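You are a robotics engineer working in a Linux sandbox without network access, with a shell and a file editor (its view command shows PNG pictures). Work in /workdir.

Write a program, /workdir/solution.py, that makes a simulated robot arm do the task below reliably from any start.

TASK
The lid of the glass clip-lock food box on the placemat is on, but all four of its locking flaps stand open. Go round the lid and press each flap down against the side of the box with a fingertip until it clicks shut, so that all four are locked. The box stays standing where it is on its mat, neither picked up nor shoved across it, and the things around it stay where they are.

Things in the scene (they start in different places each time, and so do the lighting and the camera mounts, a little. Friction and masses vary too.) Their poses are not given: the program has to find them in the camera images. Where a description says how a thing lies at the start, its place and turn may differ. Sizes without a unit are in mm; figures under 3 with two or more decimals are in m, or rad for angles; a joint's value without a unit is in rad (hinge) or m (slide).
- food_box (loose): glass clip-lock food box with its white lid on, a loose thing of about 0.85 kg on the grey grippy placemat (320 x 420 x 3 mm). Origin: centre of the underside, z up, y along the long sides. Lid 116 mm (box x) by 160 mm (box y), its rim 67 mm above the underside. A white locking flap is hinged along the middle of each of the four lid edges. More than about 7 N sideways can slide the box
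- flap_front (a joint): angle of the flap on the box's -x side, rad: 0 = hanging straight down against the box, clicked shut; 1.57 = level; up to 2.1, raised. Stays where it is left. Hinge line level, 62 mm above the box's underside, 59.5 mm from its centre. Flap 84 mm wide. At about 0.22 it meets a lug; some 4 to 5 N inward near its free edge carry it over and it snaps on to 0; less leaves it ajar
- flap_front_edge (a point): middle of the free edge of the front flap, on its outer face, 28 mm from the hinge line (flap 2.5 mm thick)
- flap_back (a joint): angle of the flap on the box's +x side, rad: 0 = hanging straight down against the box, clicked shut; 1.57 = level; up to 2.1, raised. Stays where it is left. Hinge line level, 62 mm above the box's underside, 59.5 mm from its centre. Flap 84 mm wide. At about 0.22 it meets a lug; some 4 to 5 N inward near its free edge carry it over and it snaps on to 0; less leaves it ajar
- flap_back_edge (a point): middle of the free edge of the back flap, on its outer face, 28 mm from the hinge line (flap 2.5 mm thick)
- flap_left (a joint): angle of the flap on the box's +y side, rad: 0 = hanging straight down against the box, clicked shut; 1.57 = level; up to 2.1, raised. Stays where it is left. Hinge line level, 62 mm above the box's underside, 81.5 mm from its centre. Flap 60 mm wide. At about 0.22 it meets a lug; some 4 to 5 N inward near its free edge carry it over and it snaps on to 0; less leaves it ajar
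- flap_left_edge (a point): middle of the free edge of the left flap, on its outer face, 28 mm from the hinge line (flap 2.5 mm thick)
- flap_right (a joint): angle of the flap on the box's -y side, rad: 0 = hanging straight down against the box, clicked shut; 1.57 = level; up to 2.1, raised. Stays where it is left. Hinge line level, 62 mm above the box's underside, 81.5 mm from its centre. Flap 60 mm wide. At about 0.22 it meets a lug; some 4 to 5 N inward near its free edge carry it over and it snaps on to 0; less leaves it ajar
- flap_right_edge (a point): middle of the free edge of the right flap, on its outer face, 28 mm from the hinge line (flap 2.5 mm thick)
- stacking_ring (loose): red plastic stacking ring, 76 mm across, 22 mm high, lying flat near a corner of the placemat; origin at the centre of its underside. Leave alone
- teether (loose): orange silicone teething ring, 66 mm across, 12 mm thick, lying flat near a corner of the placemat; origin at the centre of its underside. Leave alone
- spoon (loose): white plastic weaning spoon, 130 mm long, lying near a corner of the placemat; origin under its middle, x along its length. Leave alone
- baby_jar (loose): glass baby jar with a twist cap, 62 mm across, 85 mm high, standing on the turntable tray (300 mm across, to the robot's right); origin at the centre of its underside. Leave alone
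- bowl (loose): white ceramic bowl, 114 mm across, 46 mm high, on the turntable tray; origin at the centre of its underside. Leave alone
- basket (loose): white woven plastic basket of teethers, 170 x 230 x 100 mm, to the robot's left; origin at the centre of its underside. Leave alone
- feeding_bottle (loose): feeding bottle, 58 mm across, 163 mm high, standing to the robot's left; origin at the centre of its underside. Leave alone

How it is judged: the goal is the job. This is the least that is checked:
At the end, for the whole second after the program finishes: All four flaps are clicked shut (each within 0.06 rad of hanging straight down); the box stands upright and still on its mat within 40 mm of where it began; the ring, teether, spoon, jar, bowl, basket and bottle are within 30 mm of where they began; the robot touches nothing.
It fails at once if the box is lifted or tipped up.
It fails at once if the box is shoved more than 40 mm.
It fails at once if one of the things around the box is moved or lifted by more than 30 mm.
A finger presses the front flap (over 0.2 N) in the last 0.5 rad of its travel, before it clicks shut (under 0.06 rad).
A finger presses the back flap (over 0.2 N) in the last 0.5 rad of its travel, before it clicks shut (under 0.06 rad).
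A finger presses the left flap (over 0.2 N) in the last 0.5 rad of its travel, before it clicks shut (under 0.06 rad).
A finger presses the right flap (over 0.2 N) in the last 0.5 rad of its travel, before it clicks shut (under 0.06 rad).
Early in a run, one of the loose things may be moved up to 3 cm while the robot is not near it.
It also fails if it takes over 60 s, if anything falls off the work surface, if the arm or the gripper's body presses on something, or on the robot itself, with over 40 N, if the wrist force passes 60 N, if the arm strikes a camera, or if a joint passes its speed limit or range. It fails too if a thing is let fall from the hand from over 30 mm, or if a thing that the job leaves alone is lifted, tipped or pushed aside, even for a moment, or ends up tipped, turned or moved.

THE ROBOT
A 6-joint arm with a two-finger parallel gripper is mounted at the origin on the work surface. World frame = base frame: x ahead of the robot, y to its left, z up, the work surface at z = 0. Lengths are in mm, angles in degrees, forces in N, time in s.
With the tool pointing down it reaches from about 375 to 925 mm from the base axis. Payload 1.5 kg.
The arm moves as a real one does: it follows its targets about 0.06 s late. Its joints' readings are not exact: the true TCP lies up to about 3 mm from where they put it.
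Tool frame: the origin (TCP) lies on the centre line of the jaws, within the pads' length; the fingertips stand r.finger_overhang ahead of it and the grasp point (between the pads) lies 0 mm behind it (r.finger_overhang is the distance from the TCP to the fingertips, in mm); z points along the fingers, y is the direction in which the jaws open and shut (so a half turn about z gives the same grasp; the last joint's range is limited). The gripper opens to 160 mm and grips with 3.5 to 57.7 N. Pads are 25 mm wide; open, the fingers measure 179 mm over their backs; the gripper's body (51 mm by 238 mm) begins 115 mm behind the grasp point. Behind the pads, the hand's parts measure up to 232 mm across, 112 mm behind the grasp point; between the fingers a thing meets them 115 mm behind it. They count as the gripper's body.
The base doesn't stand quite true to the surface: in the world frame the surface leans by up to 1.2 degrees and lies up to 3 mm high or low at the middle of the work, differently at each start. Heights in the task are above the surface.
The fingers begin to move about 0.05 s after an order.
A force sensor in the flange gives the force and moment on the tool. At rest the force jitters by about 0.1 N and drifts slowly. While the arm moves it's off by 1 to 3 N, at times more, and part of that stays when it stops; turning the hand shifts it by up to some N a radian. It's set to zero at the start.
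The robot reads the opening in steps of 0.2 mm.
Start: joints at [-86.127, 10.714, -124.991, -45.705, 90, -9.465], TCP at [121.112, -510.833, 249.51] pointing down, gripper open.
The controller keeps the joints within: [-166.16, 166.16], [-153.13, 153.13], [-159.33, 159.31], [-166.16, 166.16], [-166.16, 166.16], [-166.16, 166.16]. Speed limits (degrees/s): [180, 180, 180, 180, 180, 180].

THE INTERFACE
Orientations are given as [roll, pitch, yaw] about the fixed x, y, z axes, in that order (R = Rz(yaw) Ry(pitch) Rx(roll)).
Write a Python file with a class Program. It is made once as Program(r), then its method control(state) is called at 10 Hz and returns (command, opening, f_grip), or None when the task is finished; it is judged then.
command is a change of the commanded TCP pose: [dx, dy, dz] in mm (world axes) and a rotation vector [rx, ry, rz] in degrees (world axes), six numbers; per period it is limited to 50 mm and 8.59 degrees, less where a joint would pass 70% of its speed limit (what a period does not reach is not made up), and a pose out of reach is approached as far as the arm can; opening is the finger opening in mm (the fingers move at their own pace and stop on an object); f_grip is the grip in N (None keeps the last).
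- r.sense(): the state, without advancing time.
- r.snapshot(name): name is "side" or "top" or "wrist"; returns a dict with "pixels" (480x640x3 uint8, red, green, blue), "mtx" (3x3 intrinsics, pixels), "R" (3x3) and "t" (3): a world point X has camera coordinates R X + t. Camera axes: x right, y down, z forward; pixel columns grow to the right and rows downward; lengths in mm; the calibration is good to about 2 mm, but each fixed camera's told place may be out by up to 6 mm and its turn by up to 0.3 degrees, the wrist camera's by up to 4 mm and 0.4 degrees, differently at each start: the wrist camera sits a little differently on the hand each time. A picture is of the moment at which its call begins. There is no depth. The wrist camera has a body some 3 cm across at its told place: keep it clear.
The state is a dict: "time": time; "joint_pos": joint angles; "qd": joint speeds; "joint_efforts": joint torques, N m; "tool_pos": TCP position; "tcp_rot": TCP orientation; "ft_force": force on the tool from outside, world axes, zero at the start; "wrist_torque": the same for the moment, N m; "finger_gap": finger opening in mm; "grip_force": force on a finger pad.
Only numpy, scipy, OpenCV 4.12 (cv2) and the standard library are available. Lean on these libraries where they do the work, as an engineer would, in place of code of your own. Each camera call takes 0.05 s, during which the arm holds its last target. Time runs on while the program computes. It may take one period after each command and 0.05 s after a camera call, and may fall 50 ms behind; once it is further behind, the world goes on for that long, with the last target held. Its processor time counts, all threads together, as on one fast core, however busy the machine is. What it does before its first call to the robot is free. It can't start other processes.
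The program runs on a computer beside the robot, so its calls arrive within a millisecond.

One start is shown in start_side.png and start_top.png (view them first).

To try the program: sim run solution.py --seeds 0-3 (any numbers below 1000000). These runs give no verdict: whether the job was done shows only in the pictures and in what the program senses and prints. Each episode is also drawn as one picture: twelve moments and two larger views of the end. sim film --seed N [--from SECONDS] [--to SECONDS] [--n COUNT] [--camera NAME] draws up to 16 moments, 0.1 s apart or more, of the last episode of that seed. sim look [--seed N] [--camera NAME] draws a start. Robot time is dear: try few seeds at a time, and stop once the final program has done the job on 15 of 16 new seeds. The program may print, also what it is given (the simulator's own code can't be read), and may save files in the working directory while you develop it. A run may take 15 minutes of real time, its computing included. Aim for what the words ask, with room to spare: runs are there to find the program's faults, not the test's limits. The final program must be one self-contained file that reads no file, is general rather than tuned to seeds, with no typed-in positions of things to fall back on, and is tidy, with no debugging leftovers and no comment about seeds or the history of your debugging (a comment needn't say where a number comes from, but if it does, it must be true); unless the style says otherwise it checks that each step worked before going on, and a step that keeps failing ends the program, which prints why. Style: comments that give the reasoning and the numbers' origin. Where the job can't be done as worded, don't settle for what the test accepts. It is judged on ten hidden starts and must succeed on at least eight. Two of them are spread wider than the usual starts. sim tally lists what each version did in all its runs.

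View /workdir/start_side.png

View /workdir/start_top.png

```bash
cd /workdir; ls -la; sim --help; sim run --help; sim look --help; sim film --help; nproc; python3 -c "import cv2,scipy;print(cv2.__version__,scipy.__version__)"
```

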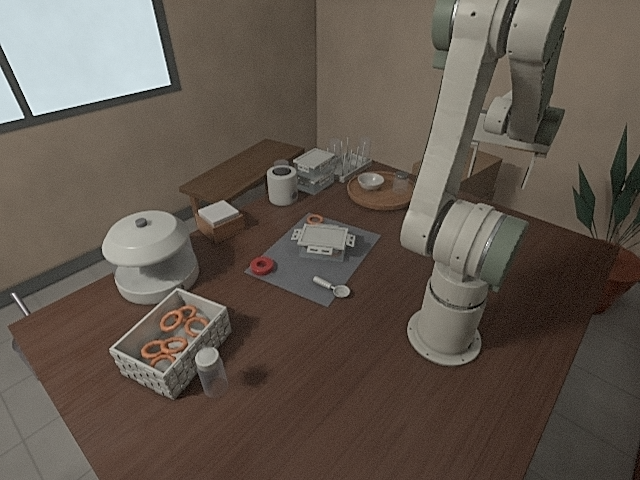

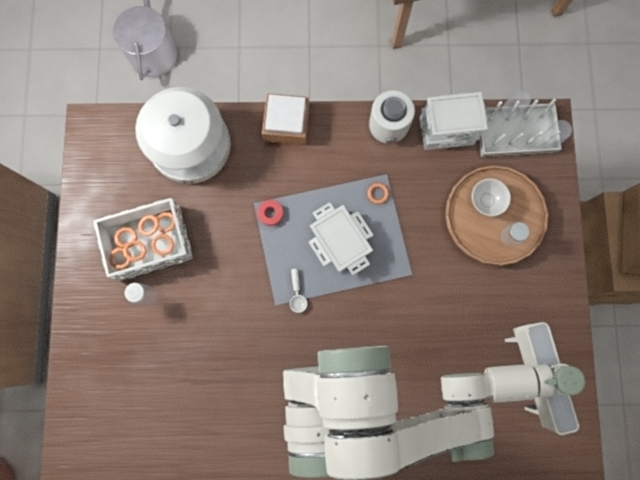

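```text
total 876
drwxr-xr-x  3 agent agent   4096 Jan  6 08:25 .
drwxr-xr-x 23 root  root    4096 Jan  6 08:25 ..
drwxr-xr-x  2 agent agent   4096 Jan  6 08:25 pics
-rw-r--r--  1 agent agent 481266 Jan  1  1970 start_side.png
-rw-r--r--  1 agent agent 398645 Jan  1  1970 start_top.png
usage: sim [-h] {run,look,film,tally} ...

positional arguments:
  {run,look,film,tally}

options:
  -h, --help            show this help message and exit
usage: sim run [-h] [--seeds SEEDS] [--film] program

positional arguments:
  program

options:
  -h, --help     show this help message and exit
  --seeds SEEDS
  --film
usage: sim look [-h] [--seed SEED] [--camera CAMERA]

options:
  -h, --help       show this help message and exit
  --seed SEED
  --camera CAMERA
usage: sim film [-h] [--seed SEED] [--from START] [--to STOP] [--n N]
                [--camera CAMERA]

options:
  -h, --help       show this help message and exit
  --seed SEED
  --from START
  --to STOP
  --n N
  --camera CAMERA
4
4.12.0 1.16.1
```

```bash
cd /workdir; for s in 1 2 3 4 5 6; do sim look --seed $s --camera top; done; sim look --seed 1 --camera wrist; ls pics
```

```text
picture: /workdir/pics/look_1.png
picture: /workdir/pics/look_2.png
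picture: /workdir/pics/look_3.png
picture: /workdir/pics/look_4.png
picture: /workdir/pics/look_5.png
picture: /workdir/pics/look_6.png
picture: /workdir/pics/look_7.png
look_1.png
look_2.png
look_3.png
look_4.png
look_5.png
look_6.png
look_7.png
```

```bash
cd /workdir; python3 -c "
import cv2,numpy as np
I=[cv2.imread(f'pics/look_{i}.png') for i in range(1,8)]
print([i.shape for i in I])
cv2.imwrite('m.png',np.vstack([np.hstack(I[:3]),np.hstack(I[3:6])]))"
```

View /workdir/m.png

View /workdir/pics/look_7.png

```text
[(480, 640, 3), (480, 640, 3), (480, 640, 3), (480, 640, 3), (480, 640, 3), (480, 640, 3), (480, 640, 3)]
```

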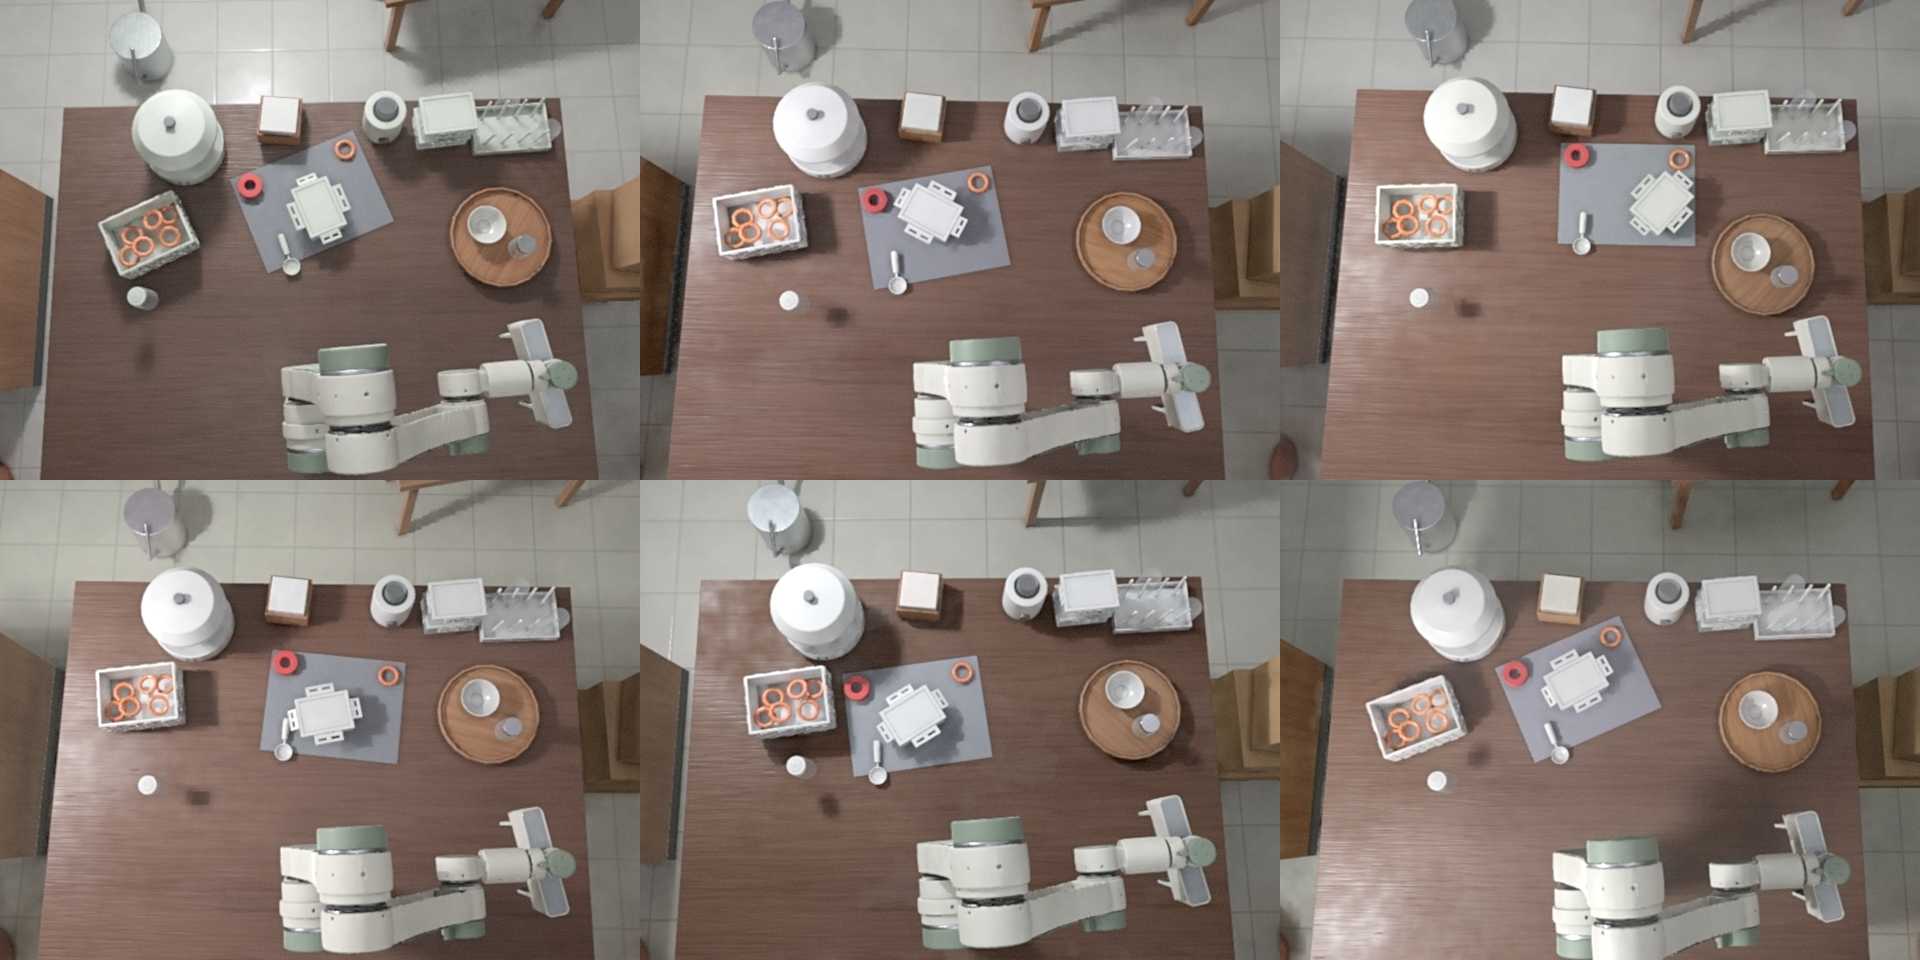

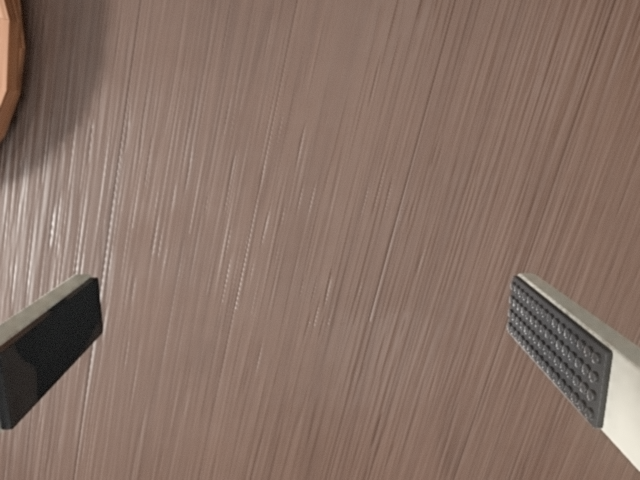

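```bash
cd /workdir; mkdir -p d; cat > ex1.py <<'E'
import numpy as np, cv2, pickle
from scipy.spatial.transform import Rotation as Ro
class Program:
    def __init__(s,r):
        s.r=r; s.g=s.run(); s.st=r.sense()
        print(r.finger_overhang,[a for a in dir(r) if a[0]!='_']); print(s.st)
        s.p=np.array(s.st['tool_pos'],float); s.R=s.rot(s.st); s.op=160; s.sh=[]
    def rot(s,st): return Ro.from_euler('xyz',st['tcp_rot'],degrees=True)
    def control(s,st):
        s.st=st
        return next(s.g,None)
    def snap(s,n):
        d=s.r.snapshot(n); s.sh.append((n,d,s.r.sense())); cv2.imwrite(f'/workdir/d/e{len(s.sh)}_{n}.png',d['pixels'][:,:,::-1])
        print(n,d['mtx'],d['R'],d['t'],-np.array(d['R']).T@d['t'],s.st['tool_pos'],s.st['tcp_rot'],s.st['joint_pos'],s.st['ft_force'])
        return d
    def go(s,p,R,v=25):
        p0,R0=s.p,s.R; rv=(R*R0.inv()).as_rotvec()
        n=int(max(np.linalg.norm(p-p0)/v,np.degrees(np.linalg.norm(rv))/5,1)*1.5)+1
        for i in range(1,n+1):
            u=i/n;u=u*u*(3-2*u)
            q=p0+(p-p0)*u; Q=Ro.from_rotvec(rv*u)*R0
            c=np.r_[q-s.p,(Q*s.R.inv()).as_rotvec(degrees=True)]; s.p,s.R=q,Q
            yield c,s.op,20
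        for i in range(5): yield np.zeros(6),s.op,20
    def run(s):
        d=s.snap('top');s.snap('side');s.snap('wrist')
        R=np.array(d['R']);C=-R.T@d['t'];ray=R.T@np.linalg.inv(d['mtx'])@[319,207,1];b=C+ray*(67-C[2])/ray[2];print(b)
        Rd=lambda y:Ro.from_euler('xyz',[180,0,y],degrees=True)
        y0=s.st['tcp_rot'][2]
        yield from s.go(np.array([450,-300,280.]),Rd(y0+45))
        yield from s.go(np.r_[b[:2],250],Rd(y0+77)); s.snap('wrist');s.snap('side');s.snap('top')
        yield from s.go(np.r_[b[:2],170],Rd(y0+77)); s.snap('wrist')
        s.op=0
        yield from s.go(np.r_[b[:2],120],Rd(y0+77))
        for i in range(15): yield np.zeros(6),s.op,20
        s.snap('wrist');s.snap('side')
        pickle.dump(s.sh,open('/workdir/d/ex1.pk','wb'))
E
sim run ex1.py --seeds 1
```

```text
seed 1: ran (10.55 s)
  peaks (forces smoothed over 0.04 s; joint_speed as a share of its limit): {'wrist_N': 2.78, 'joint_speed': 0.24}
  printed:
    11.0 ['PlanningError', 'finger_overhang', 'sense', 'snapshot']
    {'time': 0.0, 'joint_pos': array([ -86.13522604,   11.0291494 , -124.99492515,  -45.37388268,
             89.99516438,   -9.46443281]), 'qd': array([-0.01580196,  0.01599701, -0.02662858,  0.01447695,  0.06820757,
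            0.04991814]), 'joint_efforts': array([ 4.99137463e-01, -3.18403988e+01,  2.15936226e+01, -4.97696935e+00,
            4.62204052e-02,  1.49600675e-02]), 'tool_pos': array([ 120.87541873, -508.78145131,  245.45417001]), 'tcp_rot': array([-179.8978508 ,    0.64213614,  -76.67019337]), 'ft_force': array([0., 0., 0.]), 'wrist_torque': array([0.00553168, 0.00368758, 0.0020844 ]), 'grip_force': 0.0, 'finger_gap': 159.852}
    top [[602.21327239   0.         320.37304297]
     [  0.         602.21327239 233.5657184 ]
     [  0.           0.           1.        ]] [[-0.01993111 -0.99979082 -0.0045902 ]
     [-0.98518858  0.02042167 -0.17025397]
     [ 0.1703121   0.00112886 -0.98538952]] [   3.64315804  509.62357257 1763.2527949 ] [ 201.84465415   -8.75543602 1824.27299354] [ 120.87541873 -508.78145131  245.45417001] [-179.8978508     0.64213614  -76.67019337] [ -86.13522604   11.0291494  -124.99492515  -45.37388268   89.99516438
       -9.46443281] [0. 0. 0.]
    side [[377.79531986   0.         320.69833564]
     [  0.         377.79531986 244.03419731]
     [  0.           0.           1.        ]] [[-0.74585454 -0.66609436 -0.00439474]
     [-0.40343391  0.45697256 -0.79272767]
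     [ 0.53003971 -0.58948654 -0.60956011]] [ 369.95632125  265.51582561 1069.74992088] [-183.95824365  755.69554901  864.18448742] [ 120.87541873 -508.78145131  245.45417001] [-179.8978508     0.64213614  -76.67019337] [ -86.13522604   11.0291494  -124.99492515  -45.37388268   89.99516438
       -9.46443281] [0. 0. 0.]
    wrist [[532.13105342   0.         311.69797606]
     [  0.         532.13105342 234.58619438]
     [  0.           0.           1.        ]] [[-0.97332836 -0.22941016 -0.00169734]
     [-0.22310271  0.94479191  0.23998632]
     [-0.05345167  0.23396418 -0.97077479]] [-8.39165117e-03  4.76233369e+02  5.63953743e+02] [ 136.38505627 -581.88833088  433.18256395] [ 120.87541873 -508.78145131  245.45417001] [-179.8978508     0.64213614  -76.67019337] [ -86.13522604   11.0291494  -124.99492515  -45.37388268   89.99516438
       -9.46443281] [0. 0. 0.]
    [586.08437656  -4.24933638  67.        ]
    wrist [[532.13105342   0.         311.69797606]
     [  0.         532.13105342 234.58619438]
     [  0.           0.           1.        ]] [[ 0.0047362  -0.99998686  0.00196081]
     [-0.97586941 -0.00419389  0.21831471]
     [-0.21830362 -0.00294748 -0.97587645]] [-10.93126991 544.12950548 575.94113083] [656.78114497  -6.95153224 443.27734139] [586.2729018   -6.31262155 253.94518147] [179.89294655  -0.63568233   0.33881862] [  -9.0834269    17.17804431 -115.29668472  -43.11936041   89.99845551
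       -9.42166034] [1.42820887 5.93742718 0.4595817 ]
    side [[377.79531986   0.         320.69833564]
     [  0.         377.79531986 244.03419731]
     [  0.           0.           1.        ]] [[-0.74585454 -0.66609436 -0.00439474]
     [-0.40343391  0.45697256 -0.79272767]
     [ 0.53003971 -0.58948654 -0.60956011]] [ 369.95632125  265.51582561 1069.74992088] [-183.95824365  755.69554901  864.18448742] [586.2729018   -6.31262155 253.94518147] [179.89294655  -0.63568233   0.33881862] [  -9.0834269    17.17804431 -115.29668472  -43.11936041   89.99845551
       -9.42166034] [1.42820887 5.93742718 0.4595817 ]
    top [[602.21327239   0.         320.37304297]
     [  0.         602.21327239 233.5657184 ]
     [  0.           0.           1.        ]] [[-0.01993111 -0.99979082 -0.0045902 ]
     [-0.98518858  0.02042167 -0.17025397]
     [ 0.1703121   0.00112886 -0.98538952]] [   3.64315804  509.62357257 1763.2527949 ] [ 201.84465415   -8.75543602 1824.27299354] [586.2729018   -6.31262155 253.94518147] [179.89294655  -0.63568233   0.33881862] [  -9.0834269    17.17804431 -115.29668472  -43.11936041   89.99845551
       -9.42166034] [1.42820887 5.93742718 0.4595817 ]
    wrist [[532.13105342   0.         311.69797606]
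     [  0.         532.13105342 234.58619438]
     [  0.           0.           1.        ]] [[ 0.00478588 -0.9999856   0.00242782]
     [-0.97650332 -0.00415038  0.21546237]
     [-0.21544919 -0.00340195 -0.97650913]] [-11.02559487 563.05170101 497.93266155] [657.15381464  -6.99461272 364.9461008 ] [587.17295551  -6.42773683 175.36933915] [179.86604528  -0.79753898   0.34443085] [  -9.0806216    26.49286304 -120.25968496  -57.56125606   89.99845198
       -9.42413106] [ 1.40842301  5.92313677 -0.08635632]
    wrist [[532.13105342   0.         311.69797606]
     [  0.         532.13105342 234.58619438]
     [  0.           0.           1.        ]] [[ 0.00479924 -0.99998583  0.00230575]
     [-0.97635029 -0.0041874   0.21615404]
     [-0.21614133 -0.0032886  -0.97635655]] [-10.86685903 573.34346751 449.25560488] [656.93891718  -6.9884652  314.72819914] [586.85902655  -6.40030121 125.26408342] [179.8698294   -0.76446122   0.34795347] [  -9.08210263   33.4508833  -122.00561527  -66.23195608   89.99683653
       -9.4292091 ] [1.58120205 5.90283021 0.26187488]
    side [[377.79531986   0.         320.69833564]
     [  0.         377.79531986 244.03419731]
     [  0.           0.           1.        ]] [[-0.74585454 -0.66609436 -0.00439474]
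     [-0.40343391  0.45697256 -0.79272767]
     [ 0.53003971 -0.58948654 -0.60956011]] [ 369.95632125  265.51582561 1069.74992088] [-183.95824365  755.69554901  864.18448742] [586.85902655  -6.40030121 125.26408342] [179.8698294   -0.76446122   0.34795347] [  -9.08210263   33.4508833  -122.00561527  -66.23195608   89.99683653
       -9.4292091 ] [1.58120205 5.90283021 0.26187488]
seed 1 drawn, picture: /workdir/pics/film_1_1.png
1 run
```

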